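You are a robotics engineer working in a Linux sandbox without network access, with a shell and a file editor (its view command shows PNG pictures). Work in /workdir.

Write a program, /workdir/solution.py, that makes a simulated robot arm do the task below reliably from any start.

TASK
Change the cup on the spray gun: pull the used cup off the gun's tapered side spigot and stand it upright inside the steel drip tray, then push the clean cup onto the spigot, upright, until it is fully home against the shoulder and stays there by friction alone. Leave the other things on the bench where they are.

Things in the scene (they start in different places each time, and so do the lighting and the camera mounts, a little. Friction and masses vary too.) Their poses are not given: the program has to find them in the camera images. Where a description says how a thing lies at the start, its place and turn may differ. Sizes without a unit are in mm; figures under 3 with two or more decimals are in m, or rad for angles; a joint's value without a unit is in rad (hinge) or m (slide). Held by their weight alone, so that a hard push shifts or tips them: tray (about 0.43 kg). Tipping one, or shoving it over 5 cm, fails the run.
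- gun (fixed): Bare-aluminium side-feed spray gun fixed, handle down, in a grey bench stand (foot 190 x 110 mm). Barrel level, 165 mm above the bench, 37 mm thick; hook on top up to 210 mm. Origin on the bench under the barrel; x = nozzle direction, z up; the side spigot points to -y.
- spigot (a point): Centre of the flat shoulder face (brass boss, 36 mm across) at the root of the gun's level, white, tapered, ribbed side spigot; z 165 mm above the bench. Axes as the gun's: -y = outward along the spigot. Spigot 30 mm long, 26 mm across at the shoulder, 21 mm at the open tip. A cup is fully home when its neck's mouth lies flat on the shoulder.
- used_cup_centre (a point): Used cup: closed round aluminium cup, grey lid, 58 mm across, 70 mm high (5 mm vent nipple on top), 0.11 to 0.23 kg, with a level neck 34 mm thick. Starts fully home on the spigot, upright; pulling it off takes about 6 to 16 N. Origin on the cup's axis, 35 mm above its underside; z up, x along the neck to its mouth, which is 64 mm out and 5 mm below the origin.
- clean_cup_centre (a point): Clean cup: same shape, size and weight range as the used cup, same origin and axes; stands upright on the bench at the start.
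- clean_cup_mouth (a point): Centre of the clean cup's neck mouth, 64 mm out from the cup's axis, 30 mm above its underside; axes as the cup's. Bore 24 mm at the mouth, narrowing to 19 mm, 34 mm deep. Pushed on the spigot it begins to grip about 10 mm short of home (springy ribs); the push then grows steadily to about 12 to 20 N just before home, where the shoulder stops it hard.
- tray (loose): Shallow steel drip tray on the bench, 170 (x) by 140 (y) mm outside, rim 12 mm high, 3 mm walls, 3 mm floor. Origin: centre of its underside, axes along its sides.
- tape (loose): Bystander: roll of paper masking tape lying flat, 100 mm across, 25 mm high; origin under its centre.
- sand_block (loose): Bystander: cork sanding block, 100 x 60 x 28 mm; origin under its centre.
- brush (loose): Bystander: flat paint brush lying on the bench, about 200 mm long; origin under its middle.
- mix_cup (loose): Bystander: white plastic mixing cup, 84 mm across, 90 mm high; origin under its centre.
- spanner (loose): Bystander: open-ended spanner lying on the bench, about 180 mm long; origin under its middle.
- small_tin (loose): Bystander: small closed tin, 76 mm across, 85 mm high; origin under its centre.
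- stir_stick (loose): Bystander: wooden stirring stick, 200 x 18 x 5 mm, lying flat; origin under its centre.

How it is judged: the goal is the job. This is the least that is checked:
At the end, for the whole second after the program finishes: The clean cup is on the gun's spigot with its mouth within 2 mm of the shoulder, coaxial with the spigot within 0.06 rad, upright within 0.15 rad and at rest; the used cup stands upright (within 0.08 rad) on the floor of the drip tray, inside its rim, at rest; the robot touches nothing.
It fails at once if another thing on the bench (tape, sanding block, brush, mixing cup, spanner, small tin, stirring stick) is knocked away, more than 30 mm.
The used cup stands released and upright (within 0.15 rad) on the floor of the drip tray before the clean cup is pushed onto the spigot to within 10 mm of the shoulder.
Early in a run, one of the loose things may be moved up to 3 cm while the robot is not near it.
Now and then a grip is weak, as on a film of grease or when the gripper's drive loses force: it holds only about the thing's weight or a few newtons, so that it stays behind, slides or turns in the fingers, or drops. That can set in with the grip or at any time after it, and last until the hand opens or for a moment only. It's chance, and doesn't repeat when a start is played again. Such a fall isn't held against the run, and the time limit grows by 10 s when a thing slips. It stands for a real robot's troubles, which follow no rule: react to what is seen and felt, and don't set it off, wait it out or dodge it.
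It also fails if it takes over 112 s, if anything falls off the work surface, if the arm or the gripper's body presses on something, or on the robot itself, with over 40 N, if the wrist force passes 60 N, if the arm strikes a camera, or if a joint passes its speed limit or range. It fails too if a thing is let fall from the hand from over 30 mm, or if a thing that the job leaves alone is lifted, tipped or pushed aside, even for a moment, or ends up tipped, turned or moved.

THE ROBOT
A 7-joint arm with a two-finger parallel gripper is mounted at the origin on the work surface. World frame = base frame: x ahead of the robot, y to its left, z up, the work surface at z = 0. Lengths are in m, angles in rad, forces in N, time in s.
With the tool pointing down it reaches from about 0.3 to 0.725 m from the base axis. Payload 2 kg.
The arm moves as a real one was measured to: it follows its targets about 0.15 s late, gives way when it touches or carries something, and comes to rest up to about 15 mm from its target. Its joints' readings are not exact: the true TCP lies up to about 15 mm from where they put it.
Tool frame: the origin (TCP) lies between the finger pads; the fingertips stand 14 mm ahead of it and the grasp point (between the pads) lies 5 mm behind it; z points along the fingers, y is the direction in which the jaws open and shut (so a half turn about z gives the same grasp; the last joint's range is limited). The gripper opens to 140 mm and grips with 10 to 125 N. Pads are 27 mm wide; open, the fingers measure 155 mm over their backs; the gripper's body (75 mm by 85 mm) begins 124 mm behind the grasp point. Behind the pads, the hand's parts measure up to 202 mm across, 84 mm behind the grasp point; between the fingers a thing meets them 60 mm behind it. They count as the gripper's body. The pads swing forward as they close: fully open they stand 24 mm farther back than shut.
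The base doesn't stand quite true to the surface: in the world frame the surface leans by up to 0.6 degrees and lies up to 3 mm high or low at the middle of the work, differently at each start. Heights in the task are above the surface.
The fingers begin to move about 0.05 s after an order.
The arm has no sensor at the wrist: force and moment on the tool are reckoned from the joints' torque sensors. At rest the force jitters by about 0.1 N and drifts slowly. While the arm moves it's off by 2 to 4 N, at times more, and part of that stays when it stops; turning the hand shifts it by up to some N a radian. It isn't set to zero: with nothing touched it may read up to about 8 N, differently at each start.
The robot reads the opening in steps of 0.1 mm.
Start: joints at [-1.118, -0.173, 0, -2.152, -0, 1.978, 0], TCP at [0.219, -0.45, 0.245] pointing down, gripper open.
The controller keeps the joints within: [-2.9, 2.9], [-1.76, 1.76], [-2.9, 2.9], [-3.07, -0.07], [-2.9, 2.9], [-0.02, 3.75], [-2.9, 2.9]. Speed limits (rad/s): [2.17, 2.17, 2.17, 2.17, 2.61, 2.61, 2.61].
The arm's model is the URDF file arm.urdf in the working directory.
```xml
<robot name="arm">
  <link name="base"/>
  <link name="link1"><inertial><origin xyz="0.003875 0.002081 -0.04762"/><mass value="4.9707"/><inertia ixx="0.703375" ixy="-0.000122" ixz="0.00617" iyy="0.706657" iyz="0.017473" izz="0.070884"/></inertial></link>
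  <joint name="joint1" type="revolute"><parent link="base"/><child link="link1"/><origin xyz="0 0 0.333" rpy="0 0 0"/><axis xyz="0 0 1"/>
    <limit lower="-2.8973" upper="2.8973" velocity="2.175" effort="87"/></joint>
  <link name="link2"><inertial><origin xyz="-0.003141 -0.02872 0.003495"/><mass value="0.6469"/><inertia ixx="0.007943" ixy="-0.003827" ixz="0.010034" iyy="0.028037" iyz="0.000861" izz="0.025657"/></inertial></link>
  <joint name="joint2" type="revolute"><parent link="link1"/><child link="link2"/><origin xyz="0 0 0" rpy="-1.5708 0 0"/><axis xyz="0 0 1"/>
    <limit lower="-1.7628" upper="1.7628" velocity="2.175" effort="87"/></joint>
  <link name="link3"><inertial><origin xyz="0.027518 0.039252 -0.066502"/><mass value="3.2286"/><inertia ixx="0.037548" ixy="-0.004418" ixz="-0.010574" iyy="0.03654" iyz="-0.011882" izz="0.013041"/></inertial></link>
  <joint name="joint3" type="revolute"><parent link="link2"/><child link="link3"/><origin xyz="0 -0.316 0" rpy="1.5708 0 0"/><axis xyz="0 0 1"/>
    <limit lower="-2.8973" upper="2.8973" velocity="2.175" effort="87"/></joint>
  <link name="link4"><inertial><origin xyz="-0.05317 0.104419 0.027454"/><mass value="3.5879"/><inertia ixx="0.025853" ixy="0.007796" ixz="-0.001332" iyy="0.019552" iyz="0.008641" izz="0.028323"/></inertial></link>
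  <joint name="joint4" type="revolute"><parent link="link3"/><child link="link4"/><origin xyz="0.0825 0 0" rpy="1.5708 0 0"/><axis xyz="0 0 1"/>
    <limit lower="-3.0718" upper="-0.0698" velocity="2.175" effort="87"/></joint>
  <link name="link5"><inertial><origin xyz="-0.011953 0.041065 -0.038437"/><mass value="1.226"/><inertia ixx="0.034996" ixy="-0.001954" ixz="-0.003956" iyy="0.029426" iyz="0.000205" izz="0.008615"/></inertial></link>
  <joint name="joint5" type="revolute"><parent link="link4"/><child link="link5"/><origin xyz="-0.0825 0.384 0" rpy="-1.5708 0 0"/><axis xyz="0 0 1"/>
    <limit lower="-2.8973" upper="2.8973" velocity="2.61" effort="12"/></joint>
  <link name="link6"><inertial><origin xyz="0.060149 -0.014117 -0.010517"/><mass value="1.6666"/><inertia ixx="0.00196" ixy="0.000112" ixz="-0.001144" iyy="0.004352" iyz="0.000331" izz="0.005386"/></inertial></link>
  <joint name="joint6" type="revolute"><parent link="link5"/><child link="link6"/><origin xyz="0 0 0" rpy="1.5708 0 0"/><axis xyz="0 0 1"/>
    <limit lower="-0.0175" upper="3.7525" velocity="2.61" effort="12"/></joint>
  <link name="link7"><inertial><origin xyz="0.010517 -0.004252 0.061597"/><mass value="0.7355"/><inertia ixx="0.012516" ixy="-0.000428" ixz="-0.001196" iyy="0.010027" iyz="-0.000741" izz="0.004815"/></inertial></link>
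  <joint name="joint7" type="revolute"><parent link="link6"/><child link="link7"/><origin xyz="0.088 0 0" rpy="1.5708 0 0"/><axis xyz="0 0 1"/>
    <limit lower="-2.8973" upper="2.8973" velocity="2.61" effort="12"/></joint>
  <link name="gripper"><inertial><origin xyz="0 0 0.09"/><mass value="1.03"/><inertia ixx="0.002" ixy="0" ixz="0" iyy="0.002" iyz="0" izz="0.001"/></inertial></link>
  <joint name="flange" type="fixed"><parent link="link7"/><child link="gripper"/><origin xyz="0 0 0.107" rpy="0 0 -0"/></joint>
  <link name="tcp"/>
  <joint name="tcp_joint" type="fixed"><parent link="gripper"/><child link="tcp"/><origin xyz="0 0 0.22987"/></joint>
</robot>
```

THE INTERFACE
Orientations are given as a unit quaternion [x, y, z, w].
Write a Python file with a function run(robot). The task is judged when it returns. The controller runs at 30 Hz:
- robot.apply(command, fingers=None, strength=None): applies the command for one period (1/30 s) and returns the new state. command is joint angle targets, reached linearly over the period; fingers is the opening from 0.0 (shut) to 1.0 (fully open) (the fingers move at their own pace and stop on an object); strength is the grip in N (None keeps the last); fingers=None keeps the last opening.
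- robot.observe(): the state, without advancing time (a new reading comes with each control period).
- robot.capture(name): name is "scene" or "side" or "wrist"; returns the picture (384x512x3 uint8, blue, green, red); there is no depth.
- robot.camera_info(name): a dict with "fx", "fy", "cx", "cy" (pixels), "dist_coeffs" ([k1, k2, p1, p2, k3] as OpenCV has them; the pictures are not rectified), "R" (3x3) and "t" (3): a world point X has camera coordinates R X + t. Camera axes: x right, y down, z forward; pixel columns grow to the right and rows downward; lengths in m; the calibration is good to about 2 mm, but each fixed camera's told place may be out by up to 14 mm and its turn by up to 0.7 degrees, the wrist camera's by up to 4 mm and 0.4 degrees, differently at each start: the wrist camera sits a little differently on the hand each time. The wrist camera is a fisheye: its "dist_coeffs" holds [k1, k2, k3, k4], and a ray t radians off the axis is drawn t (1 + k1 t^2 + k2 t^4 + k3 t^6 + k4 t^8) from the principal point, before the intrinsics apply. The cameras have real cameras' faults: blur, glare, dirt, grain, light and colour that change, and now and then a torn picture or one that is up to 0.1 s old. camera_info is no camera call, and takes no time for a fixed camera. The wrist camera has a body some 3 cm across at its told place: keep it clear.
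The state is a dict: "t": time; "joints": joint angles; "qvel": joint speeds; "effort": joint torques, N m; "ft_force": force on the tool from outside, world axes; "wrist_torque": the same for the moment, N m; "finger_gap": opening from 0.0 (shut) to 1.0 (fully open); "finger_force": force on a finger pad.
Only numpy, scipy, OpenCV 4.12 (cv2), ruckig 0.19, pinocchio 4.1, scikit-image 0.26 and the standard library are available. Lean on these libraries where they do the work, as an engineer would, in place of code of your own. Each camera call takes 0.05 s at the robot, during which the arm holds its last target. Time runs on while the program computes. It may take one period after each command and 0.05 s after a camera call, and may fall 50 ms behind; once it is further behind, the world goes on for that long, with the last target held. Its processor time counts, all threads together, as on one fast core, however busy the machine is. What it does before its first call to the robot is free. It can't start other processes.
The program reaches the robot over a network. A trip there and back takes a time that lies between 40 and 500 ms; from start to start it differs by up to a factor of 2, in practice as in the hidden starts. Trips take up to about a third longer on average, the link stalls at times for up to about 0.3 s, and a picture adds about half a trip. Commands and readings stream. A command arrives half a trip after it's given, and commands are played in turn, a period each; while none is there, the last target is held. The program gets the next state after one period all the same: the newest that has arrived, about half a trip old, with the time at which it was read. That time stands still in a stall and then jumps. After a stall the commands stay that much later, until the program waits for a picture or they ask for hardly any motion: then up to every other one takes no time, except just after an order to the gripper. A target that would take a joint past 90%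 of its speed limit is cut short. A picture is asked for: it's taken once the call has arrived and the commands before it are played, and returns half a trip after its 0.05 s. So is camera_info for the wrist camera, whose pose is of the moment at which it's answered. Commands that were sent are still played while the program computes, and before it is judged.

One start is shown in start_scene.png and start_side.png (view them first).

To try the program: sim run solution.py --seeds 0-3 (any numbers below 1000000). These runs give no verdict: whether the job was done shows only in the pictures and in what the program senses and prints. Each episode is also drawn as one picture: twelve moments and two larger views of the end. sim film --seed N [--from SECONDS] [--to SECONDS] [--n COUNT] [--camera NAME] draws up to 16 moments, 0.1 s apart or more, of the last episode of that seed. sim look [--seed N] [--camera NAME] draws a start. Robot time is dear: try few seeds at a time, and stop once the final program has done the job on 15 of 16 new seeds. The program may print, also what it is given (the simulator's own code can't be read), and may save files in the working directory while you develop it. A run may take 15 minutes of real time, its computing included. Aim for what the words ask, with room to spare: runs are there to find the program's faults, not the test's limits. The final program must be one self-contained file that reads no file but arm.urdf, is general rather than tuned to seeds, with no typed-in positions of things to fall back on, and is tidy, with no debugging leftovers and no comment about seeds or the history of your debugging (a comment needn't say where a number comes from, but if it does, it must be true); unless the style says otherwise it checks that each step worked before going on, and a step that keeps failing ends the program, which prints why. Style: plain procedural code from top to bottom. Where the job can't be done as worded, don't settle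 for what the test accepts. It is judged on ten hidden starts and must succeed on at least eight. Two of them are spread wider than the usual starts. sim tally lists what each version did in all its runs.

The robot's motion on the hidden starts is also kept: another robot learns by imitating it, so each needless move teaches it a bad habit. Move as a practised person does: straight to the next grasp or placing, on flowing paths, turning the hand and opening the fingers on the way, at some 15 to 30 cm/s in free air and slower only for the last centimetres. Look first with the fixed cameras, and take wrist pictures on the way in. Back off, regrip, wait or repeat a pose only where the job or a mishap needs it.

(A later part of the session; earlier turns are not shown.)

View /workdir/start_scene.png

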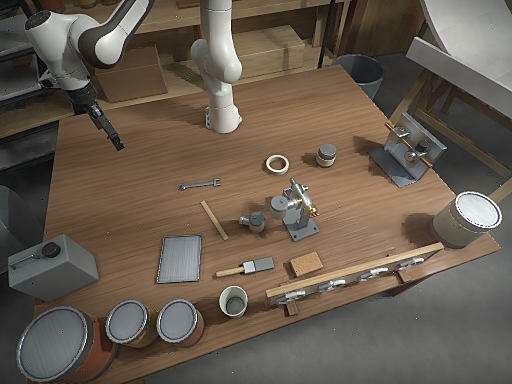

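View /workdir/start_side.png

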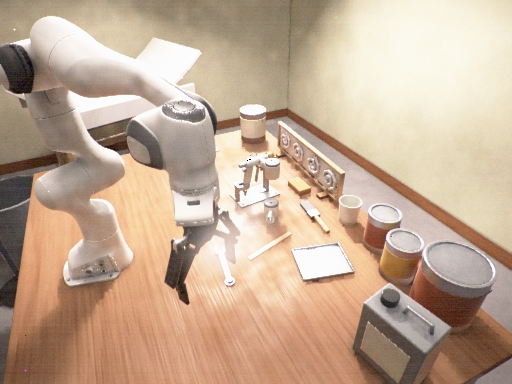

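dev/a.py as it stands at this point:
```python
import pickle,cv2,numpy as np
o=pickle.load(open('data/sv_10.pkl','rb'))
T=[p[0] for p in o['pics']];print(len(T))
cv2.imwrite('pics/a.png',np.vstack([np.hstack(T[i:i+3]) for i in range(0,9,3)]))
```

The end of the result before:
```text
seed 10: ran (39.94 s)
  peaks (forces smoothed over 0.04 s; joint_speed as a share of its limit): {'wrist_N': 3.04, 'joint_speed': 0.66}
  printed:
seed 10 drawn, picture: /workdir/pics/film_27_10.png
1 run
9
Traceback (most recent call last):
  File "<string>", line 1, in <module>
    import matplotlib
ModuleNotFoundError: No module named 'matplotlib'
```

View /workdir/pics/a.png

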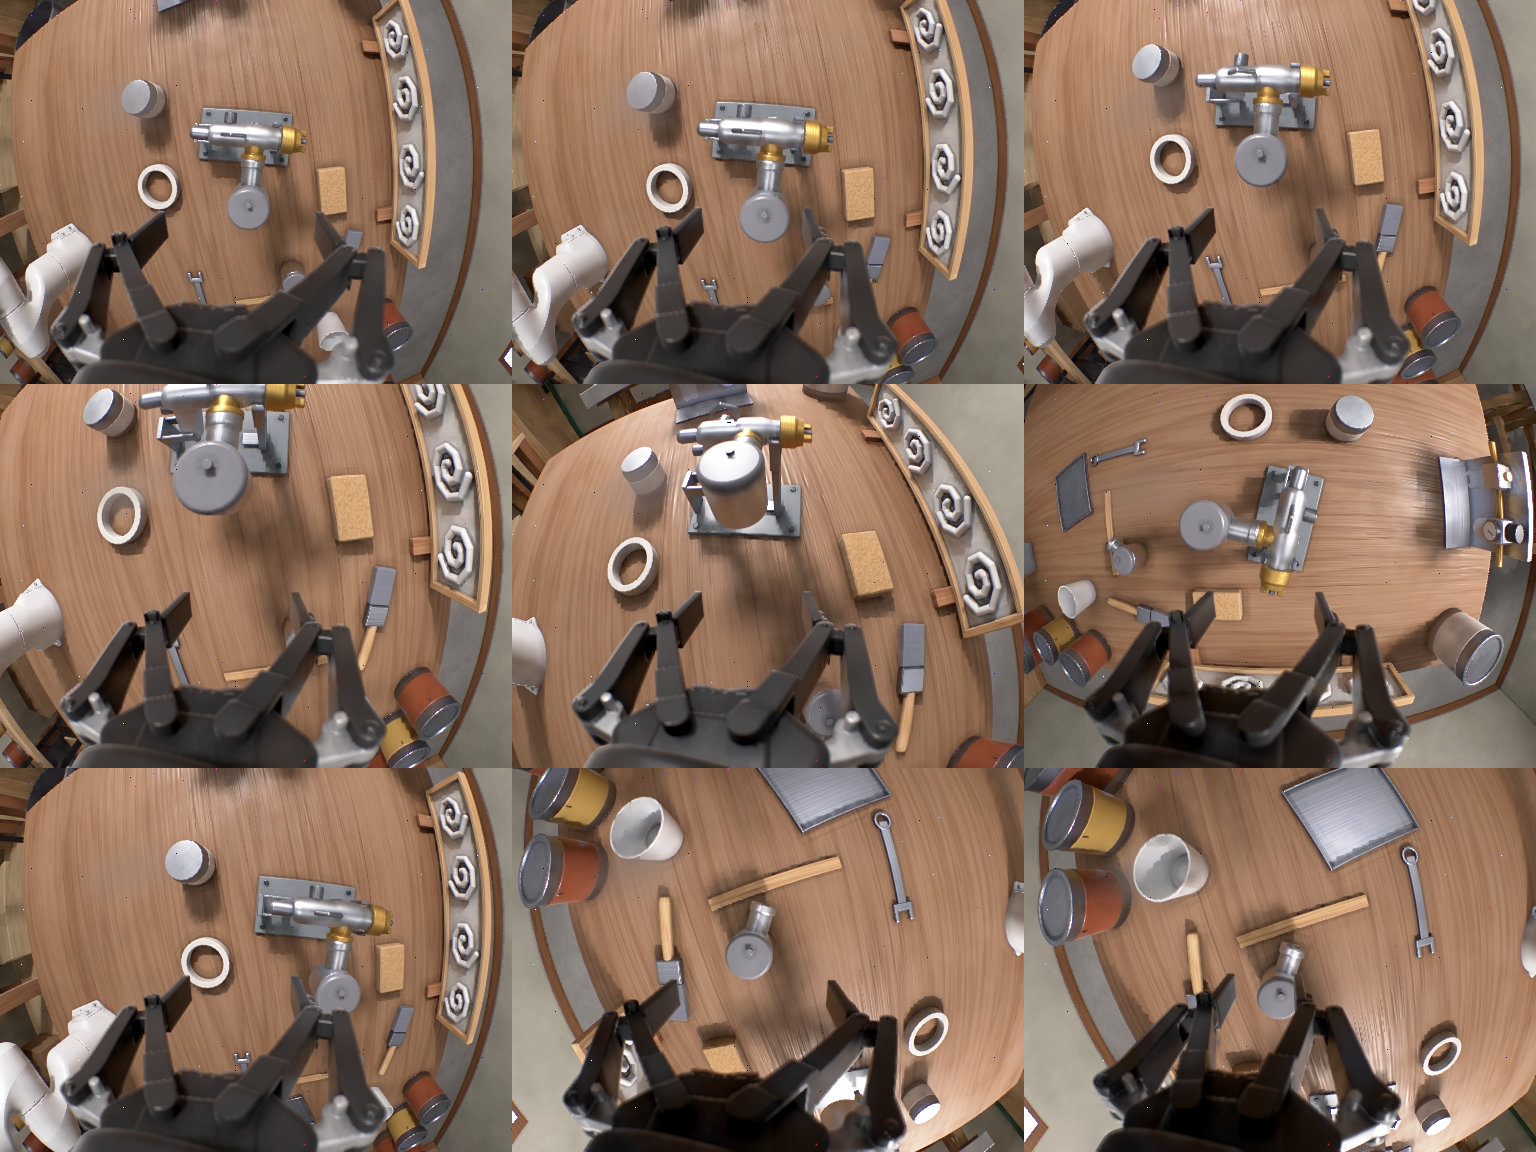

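```bash
cd /workdir; cat > dev/u.py <<'E'
import pickle,cv2,numpy as np,pinocchio as pin,sys
sys.path.insert(0,'/workdir')
np.set_printoptions(precision=4,suppress=True,linewidth=170)
M=pin.buildModelFromUrdf('/workdir/arm.urdf');D=M.createData();F=M.getFrameId('tcp')
def fk(q): pin.framesForwardKinematics(M,D,q);return D.oMf[F].homogeneous.copy()
def jac(q): return pin.computeFrameJacobian(M,D,q,F,pin.LOCAL_WORLD_ALIGNED).copy()
def load(n): return pickle.load(open(f'/workdir/data/{n}.pkl','rb'))
def tile(T,n):
    T=list(T)+[0*T[0]]*(-len(T)%n)
    return np.vstack([np.hstack(T[i:i+n]) for i in range(0,len(T),n)])
def plot(t,rows,fn,W=1500,H=220):
    out=[];cols=[(0,0,255),(0,160,0),(255,0,0),(0,160,200),(200,0,200),(200,200,0),(0,0,0)]
    for name,Y in rows:
        Y=np.asarray(Y).reshape(len(t),-1);im=np.full((H,W,3),255,'u1');lo,hi=Y.min(),Y.max()+1e-9
        X=lambda t:60+(t-t0)/(t1-t0)*(W-70);t0,t1=t[0],t[-1];V=lambda y:H-15-(y-lo)/(hi-lo)*(H-25)
        st=10**np.floor(np.log10((hi-lo)/2));st*=(1 if (hi-lo)/st<8 else 2)
        for y in np.arange(np.ceil(lo/st)*st,hi,st): cv2.line(im,(60,int(V(y))),(W,int(V(y))),(220,)*3);cv2.putText(im,'%.4g'%round(y,6),(2,int(V(y))+4),0,.4,(0,0,0))
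        for x in np.arange(np.ceil(t0),t1,1): cv2.line(im,(int(X(x)),0),(int(X(x)),H),(230,)*3);cv2.putText(im,'%d'%x,(int(X(x)),H-2),0,.35,(0,0,0))
        for k in range(Y.shape[1]): cv2.polylines(im,[np.c_[X(t),V(Y[:,k])].astype('i4')],0,cols[k%7],1,cv2.LINE_AA)
        cv2.putText(im,name,(70,15),0,.5,(0,0,0));out.append(im)
    cv2.imwrite(fn,np.vstack(out))
E
cat > dev/a.py <<'E'
from u import *
o=load('sv_10');c=o['info']
C=np.eye(4);C[:3,:3]=c['R'].T;C[:3,3]=-c['R'].T@c['t'];Mt=np.linalg.inv(fk(o['q']))@C;print(Mt)
K=np.array([[c['fx'],0,c['cx']],[0,c['fy'],c['cy']],[0,0,1]])
def ortho(i,z,cx=.55,cy=.2,yaw=-.2,h=.13,res=.0005):
    im,q=o['pics'][i];W=np.linalg.inv(fk(q)@Mt)
    a,b=np.meshgrid(np.arange(-h,h,res),-np.arange(-h,h,res))
    X=np.dstack([cx+a*np.cos(yaw)-b*np.sin(yaw),cy+a*np.sin(yaw)+b*np.cos(yaw),0*a+z])@W[:3,:3].T+W[:3,3]
    uv=cv2.fisheye.projectPoints(X.reshape(-1,1,3),np.zeros(3),np.zeros(3),K,c['dist_coeffs'])[0].reshape(a.shape+(2,)).astype('f4')
    return cv2.remap(im,uv,None,cv2.INTER_CUBIC)
cv2.imwrite('pics/a.png',tile([ortho(1,.165),ortho(5,.165),ortho(2,.165),ortho(1,.205),ortho(5,.205),ortho(3,.205),ortho(1,.008),ortho(5,.008),ortho(4,.008)],3))
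L=o['log'];t=np.array([s['t'] for c,s in L]);qc=np.array([c for c,s in L]);q=np.array([s['joints'] for c,s in L])
n=np.arange(len(t))/30
pc=np.array([fk(x)[:3,3] for x in qc]);p=np.array([fk(x)[:3,3] for x in q])
tau=np.array([s['effort']-pin.computeGeneralizedGravity(M,D,s['joints']) for c,s in L])
plot(n,[('qerr mrad',np.clip((qc-q)*1e3,-40,40)),('perr',np.clip((pc-p)*1e3,-20,20)),('F',[s['ft_force'] for c,s in L]),('tau',tau),('gap',[s['finger_gap'] for c,s in L]),('t-n',t-n)],'pics/b.png')
k=slice(-290,None);plot(n[k],[(a,np.c_[pc[k,i],p[k,i]]*1e3) for i,a in enumerate('xyz')],'pics/c.png')
E
python3 dev/a.py
```

View /workdir/pics/a.png

View /workdir/pics/b.png

View /workdir/pics/c.png

View /workdir/pics/film_27_10.png

```text
[[ 0.0003  0.9709  0.2396 -0.0795]
 [-1.      0.0001  0.0006 -0.0198]
 [ 0.0005 -0.2396  0.9709 -0.2101]
 [ 0.      0.      0.      1.    ]]
```

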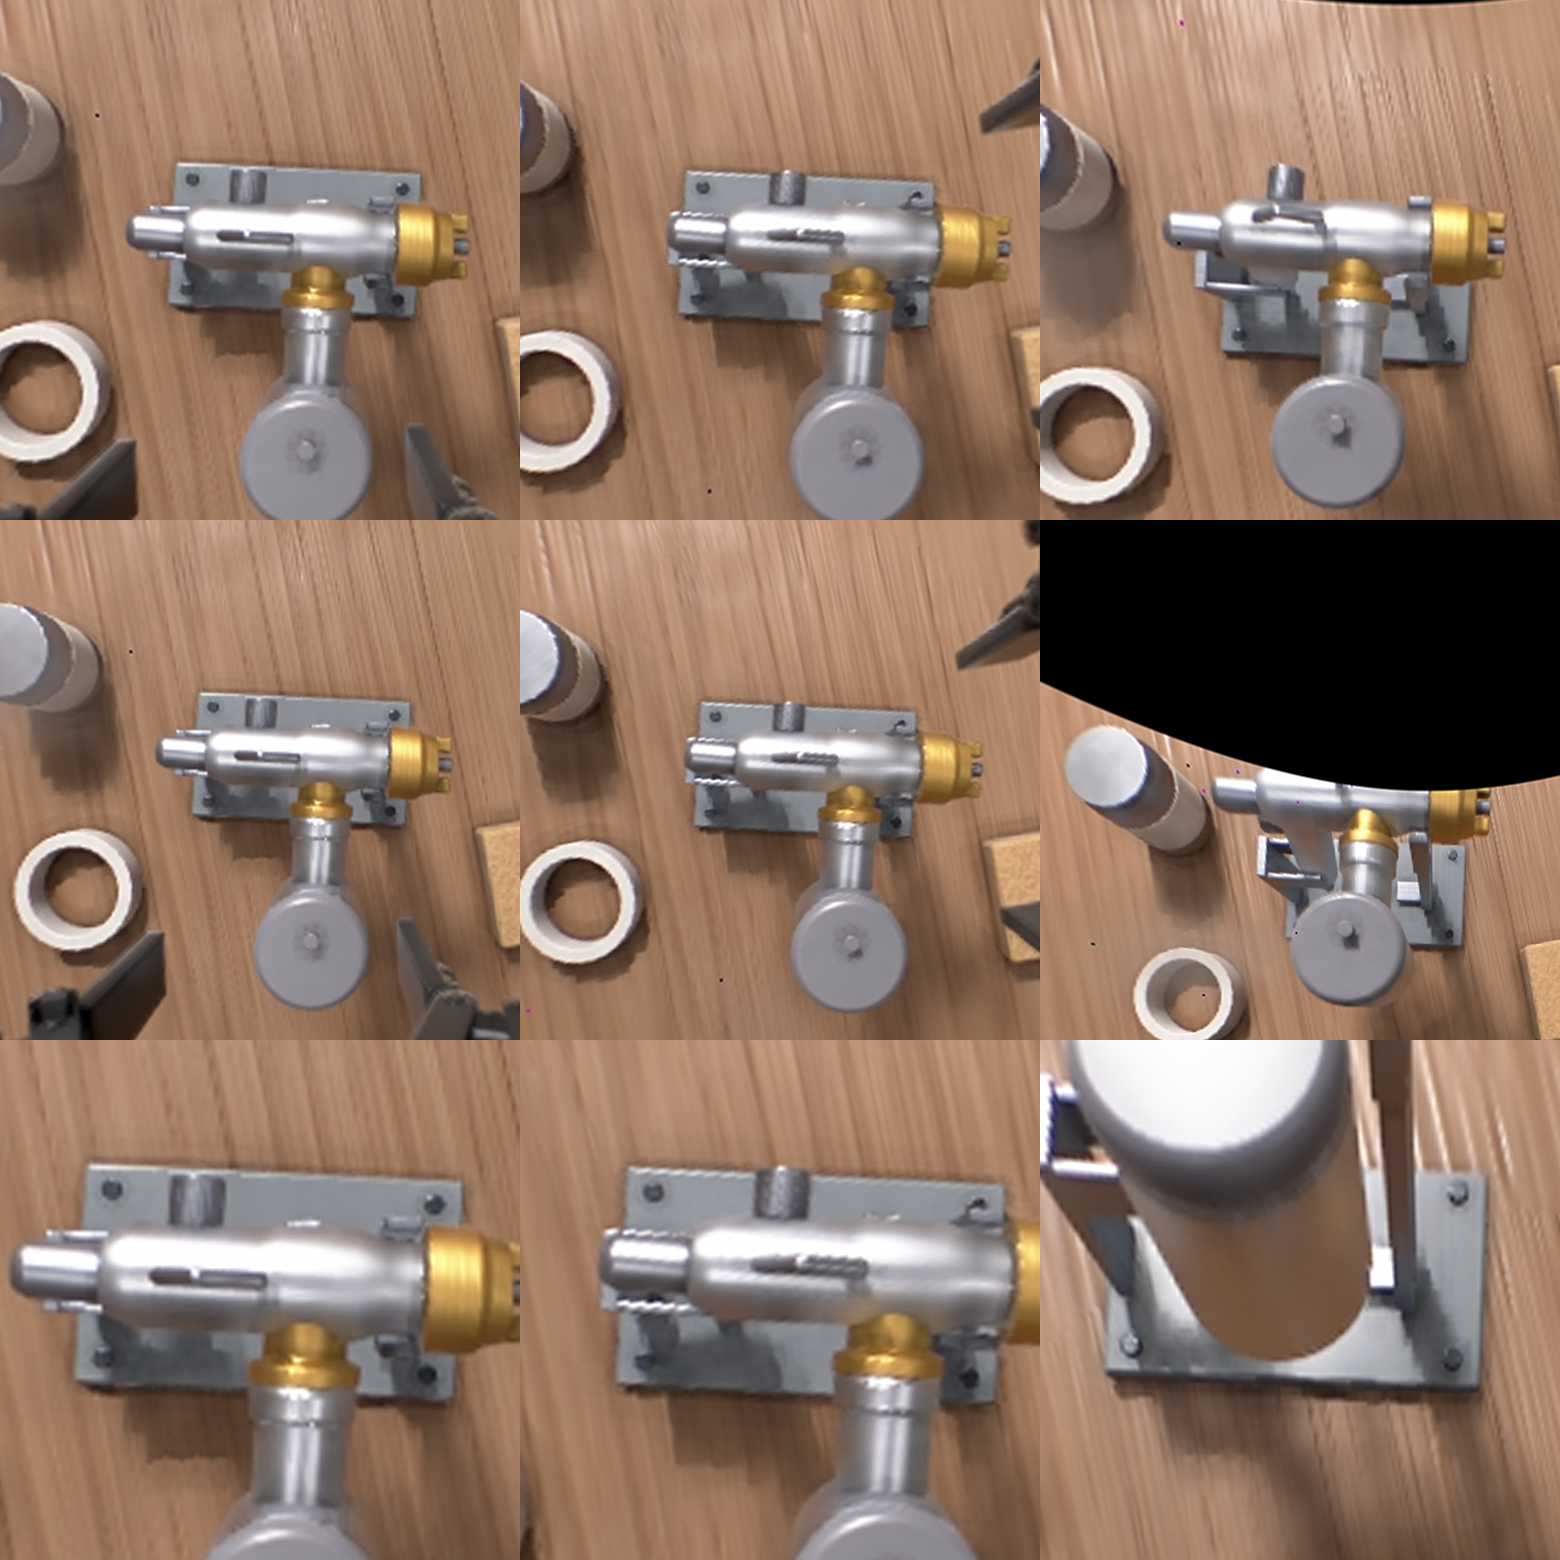

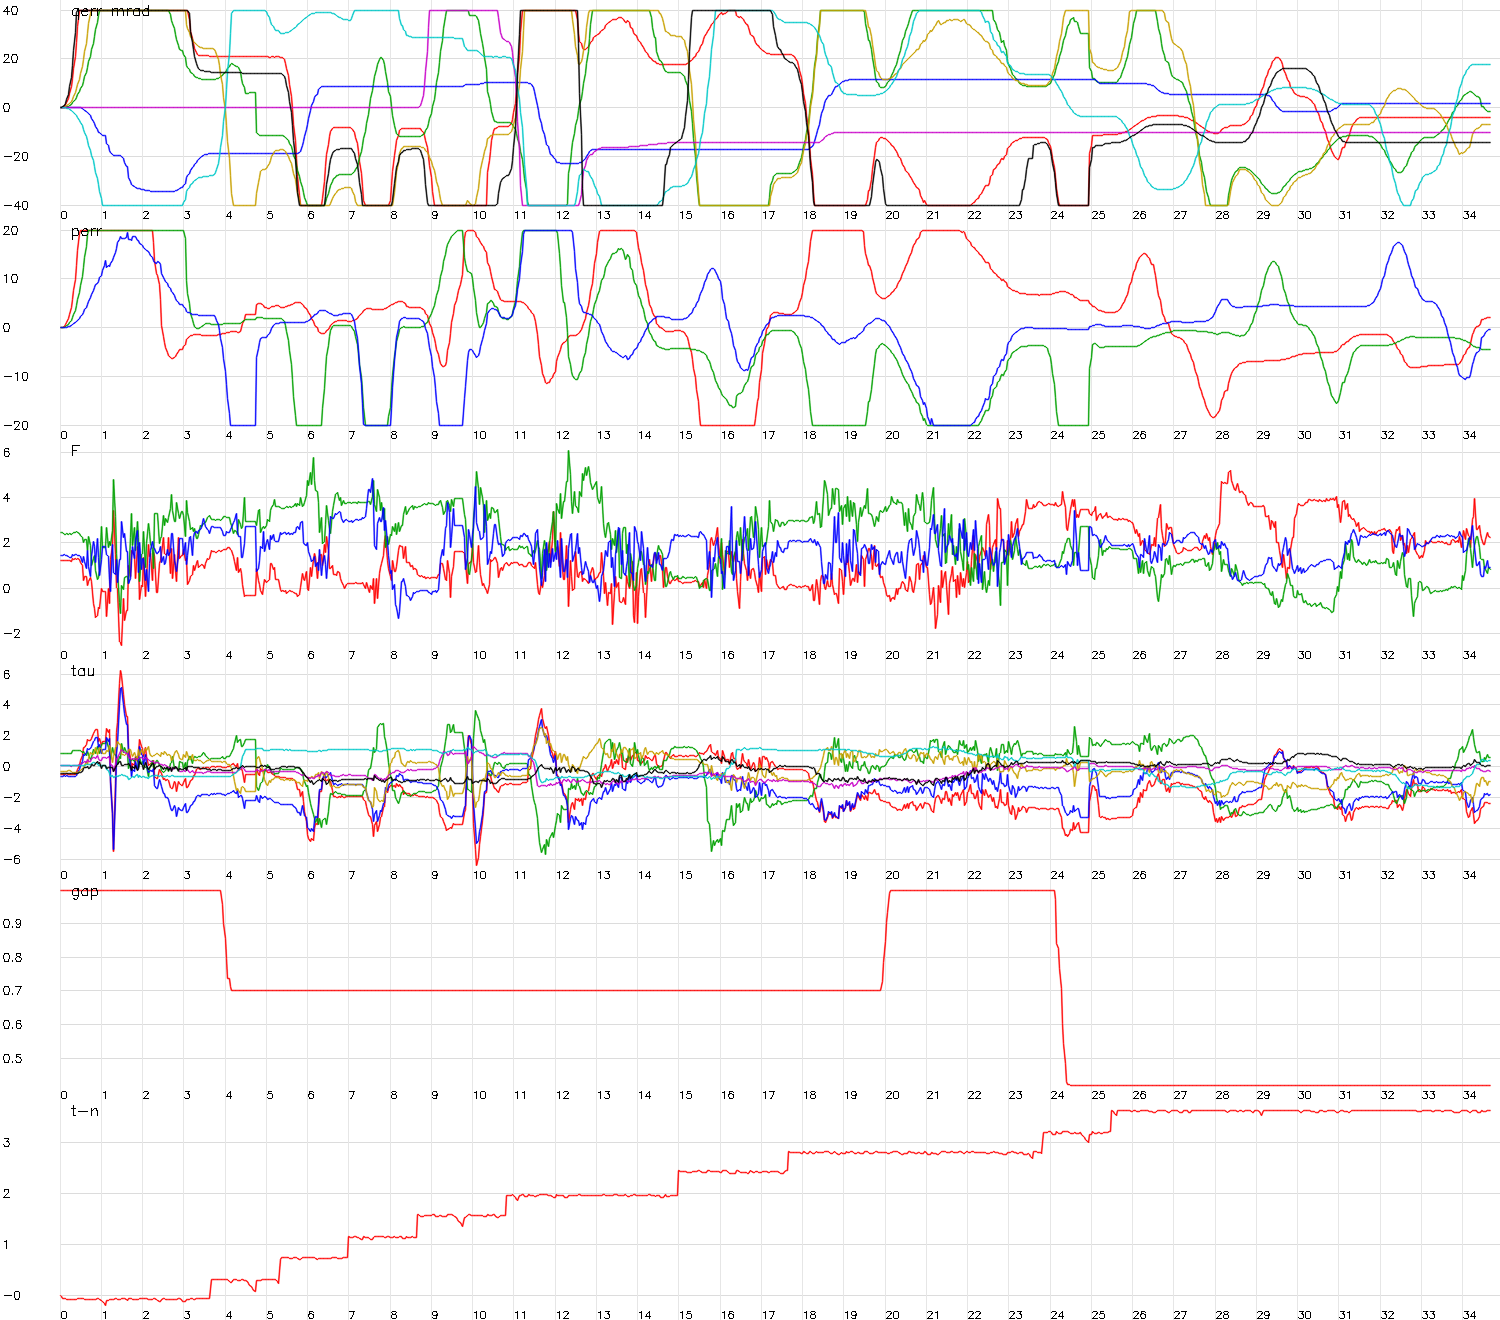

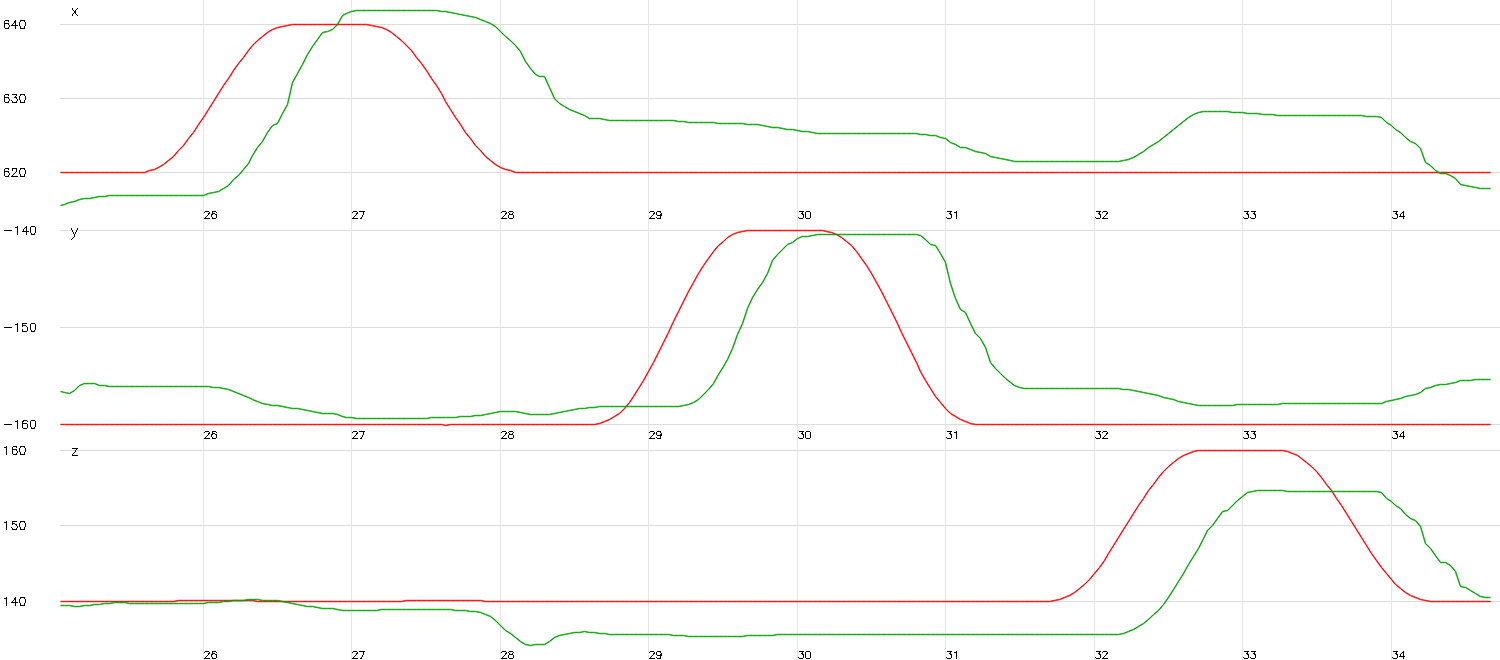

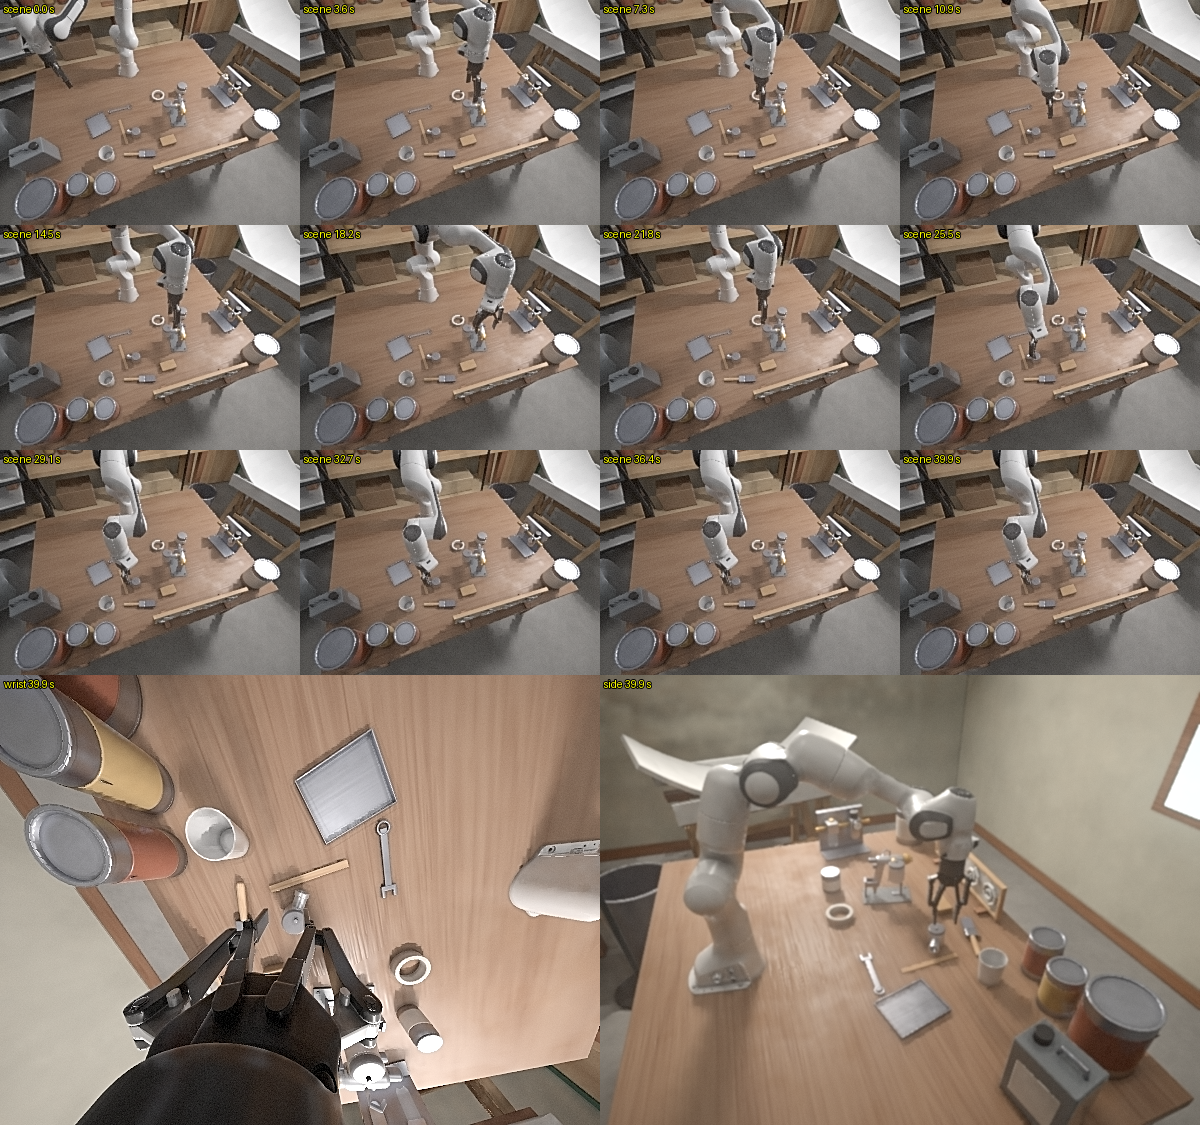

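```bash
cd /workdir; cat > dev/ident.py <<'E'
from u import *
from scipy.optimize import least_squares
o=load('sv_10');L=o['log']
t=np.array([s['t'] for c,s in L]);qc=np.array([c for c,s in L]);q=np.array([s['joints'] for c,s in L]);qd=np.array([s['qvel'] for c,s in L])
tau=np.array([s['effort']-pin.computeGeneralizedGravity(M,D,s['joints']) for c,s in L])
FL=M.getFrameId('gripper')
J=np.array([pin.computeFrameJacobian(M,D,x,FL,pin.LOCAL_WORLD_ALIGNED).copy() for x in q])
st=np.array([i for i in range(12,len(t)) if abs(qc[i]-qc[i-12]).max()<1e-3 and abs(qd[i]).max()<.012]);print(len(st))
def Kmat(p,J):
    return np.diag(p[:7])+np.einsum('nij,i,nik->njk',J,np.repeat(p[7:9],3),J)
for name,JJ in(('flange',J),('tcp',np.array([jac(x) for x in q]))):
    r=least_squares(lambda p:(np.einsum('nij,nj->ni',Kmat(p,JJ[st]),(qc-q)[st])+p[9:]-tau[st]).ravel(),np.r_[[30]*7,500,15,[0]*7])
    print(name,r.x,r.fun.reshape(-1,7).std(0))
print(tau[:3])
# dynamic, with a delay per segment
n=np.arange(len(t))/30
br=[0]+[i for i in range(1,len(t)-5) if np.median((t-n)[i:i+5])-np.max((t-n)[max(0,i-20):i])>.2 and (t-n)[i]-(t-n)[i-1]>.2]+[len(t)];print(br)
def res(p):
    out=[]
    for k,(a,b) in enumerate(zip(br,br[1:])):
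        tc=n[a:b]+np.median((t-n)[a:b])+p[25+k]
        c=np.array([np.interp(t[a:b],tc,qc[a:b,j]) for j in range(7)]).T
        out.append(np.einsum('nij,nj->ni',Kmat(p,J[a:b]),c-q[a:b])-np.einsum('nij,nj->ni',Kmat(p[16:],J[a:b]),qd[a:b])+p[9:16]-tau[a:b])
    return np.vstack(out).ravel()
r=least_squares(res,np.r_[[30]*7,500,15,[0]*7,[3]*7,37,2,[.3]*(len(br)-1)],loss='cauchy',f_scale=.2,x_scale='jac')
print(r.x[:9],r.x[9:16],r.x[16:25],r.x[25:],np.median(abs(r.fun.reshape(-1,7)),0),sep='\n')
from scipy.signal import savgol_filter
tu,iu=np.unique(t,return_index=True);qdd=np.array([np.interp(t,tu,savgol_filter(np.gradient(qd[iu,j],tu),5,1)) for j in range(7)]).T
fr=np.array([L[i][1]['effort']-pin.rnea(M,D,q[i],qd[i],qdd[i]) for i in range(len(t))])-r.x[9:16]
for j in range(7):
    print(j,[ '%.2f'%np.median(fr[k,j]) if (k:=(qd[:,j]>a)&(qd[:,j]<b)).sum()>3 else '-' for a,b in [(-3,-.3),(-.3,-.1),(-.1,-.04),(-.04,-.012),(.012,.04),(.04,.1),(.1,.3),(.3,3)]])
print(q[100:108]-q[107],qd[100:108])
E
python3 dev/ident.py
```

```text
105
flange [ 68.123   61.1177  27.409   15.6549  13.7071  31.9214   8.1196 492.2905   6.9154  -1.4802   0.6314  -1.2886  -0.8434  -0.0502  -0.144    0.0574] [0.4793 0.5009 0.4738 0.4064 0.3284 0.1956 0.4648]
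tcp [ 69.7132 102.0346  26.699   11.9454  19.4451  36.4336  23.817  159.0963 -12.2289  -1.2858   0.2571  -1.1074  -0.5156  -0.1411  -0.0481  -0.0219] [0.5987 0.4652 0.5648 0.3668 0.2917 0.1911 0.4303]
[[-0.4843  0.8725 -0.617  -0.2872  0.0682  0.0817 -0.4458]
 [-0.4843  0.8725 -0.617  -0.2872  0.0682  0.0817 -0.4458]
 [-0.4843  0.8725 -0.617  -0.2872  0.0682  0.0817 -0.4458]]
[0, 110, 160, 210, 260, 325, 450, 530, 715, 765, 1041]
[ 52.5129  52.5201  41.3719  19.2335   9.0432  33.2887  -2.809  641.6403   1.01  ]
[-1.424   0.6313 -1.3235 -0.6857 -0.0966  0.0633  0.0115]
[ 7.414   8.7277 -0.1477  4.7355  0.3615  3.1574 -0.181  38.7158 -0.4028]
[0.3803 0.319  0.3134 0.2991 0.325  0.3832 0.3053 0.3075 0.2948 0.2824]
[0.3276 0.4111 0.3691 0.3907 0.2698 0.153  0.2623]
0 ['-1.15', '-1.35', '-0.76', '-1.22', '1.77', '1.91', '1.57', '1.78']
1 ['-3.65', '-3.77', '-3.70', '-2.72', '0.24', '0.27', '0.23', '-']
2 ['-', '-', '-1.09', '-0.65', '1.57', '1.34', '-', '-']
3 ['0.00', '-0.16', '-0.58', '-0.45', '0.77', '1.18', '1.57', '1.81']
4 ['-0.89', '-0.78', '-', '-0.92', '-', '-', '0.79', '0.90']
5 ['-0.72', '-0.61', '-0.63', '-0.73', '1.02', '1.01', '1.02', '1.02']
6 ['-0.79', '-0.84', '-0.83', '-0.77', '-0.04', '-0.03', '-0.06', '-0.04']
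[[-0.0007 -0.0007  0.0026 -0.0011  0.      0.001  -0.0019]
 [-0.0002 -0.0005  0.002  -0.0007  0.      0.0007 -0.001 ]
 [-0.     -0.0003  0.0015 -0.0005  0.      0.0005 -0.0004]
 [ 0.     -0.0002  0.0011 -0.0003  0.      0.0004 -0.0002]
 [-0.     -0.0001  0.0007 -0.0002  0.      0.0002 -0.0001]
 [-0.     -0.      0.0004 -0.0001  0.      0.0001 -0.0001]
 [-0.     -0.      0.0001 -0.      0.      0.0001 -0.    ]
 [ 0.      0.      0.      0.      0.      0.      0.    ]] [[ 0.02    0.0094 -0.02    0.0139 -0.0001 -0.008   0.0346]
 [ 0.009   0.0063 -0.0158  0.0116  0.0005 -0.0077  0.0221]
 [ 0.0006  0.0039 -0.0128  0.0071  0.0006 -0.0062  0.0096]
 [-0.0005  0.0033 -0.0124  0.0037 -0.0027 -0.0069  0.0053]
 [ 0.001   0.0024 -0.0124  0.0037 -0.0014 -0.0031  0.0017]
 [ 0.0012  0.0011 -0.0077  0.0024 -0.0015 -0.0016 -0.0007]
 [-0.0017  0.0004 -0.0062  0.0004  0.0007 -0.0025 -0.    ]
 [-0.0007  0.0007 -0.0029  0.0006  0.0003 -0.0014  0.    ]]
```

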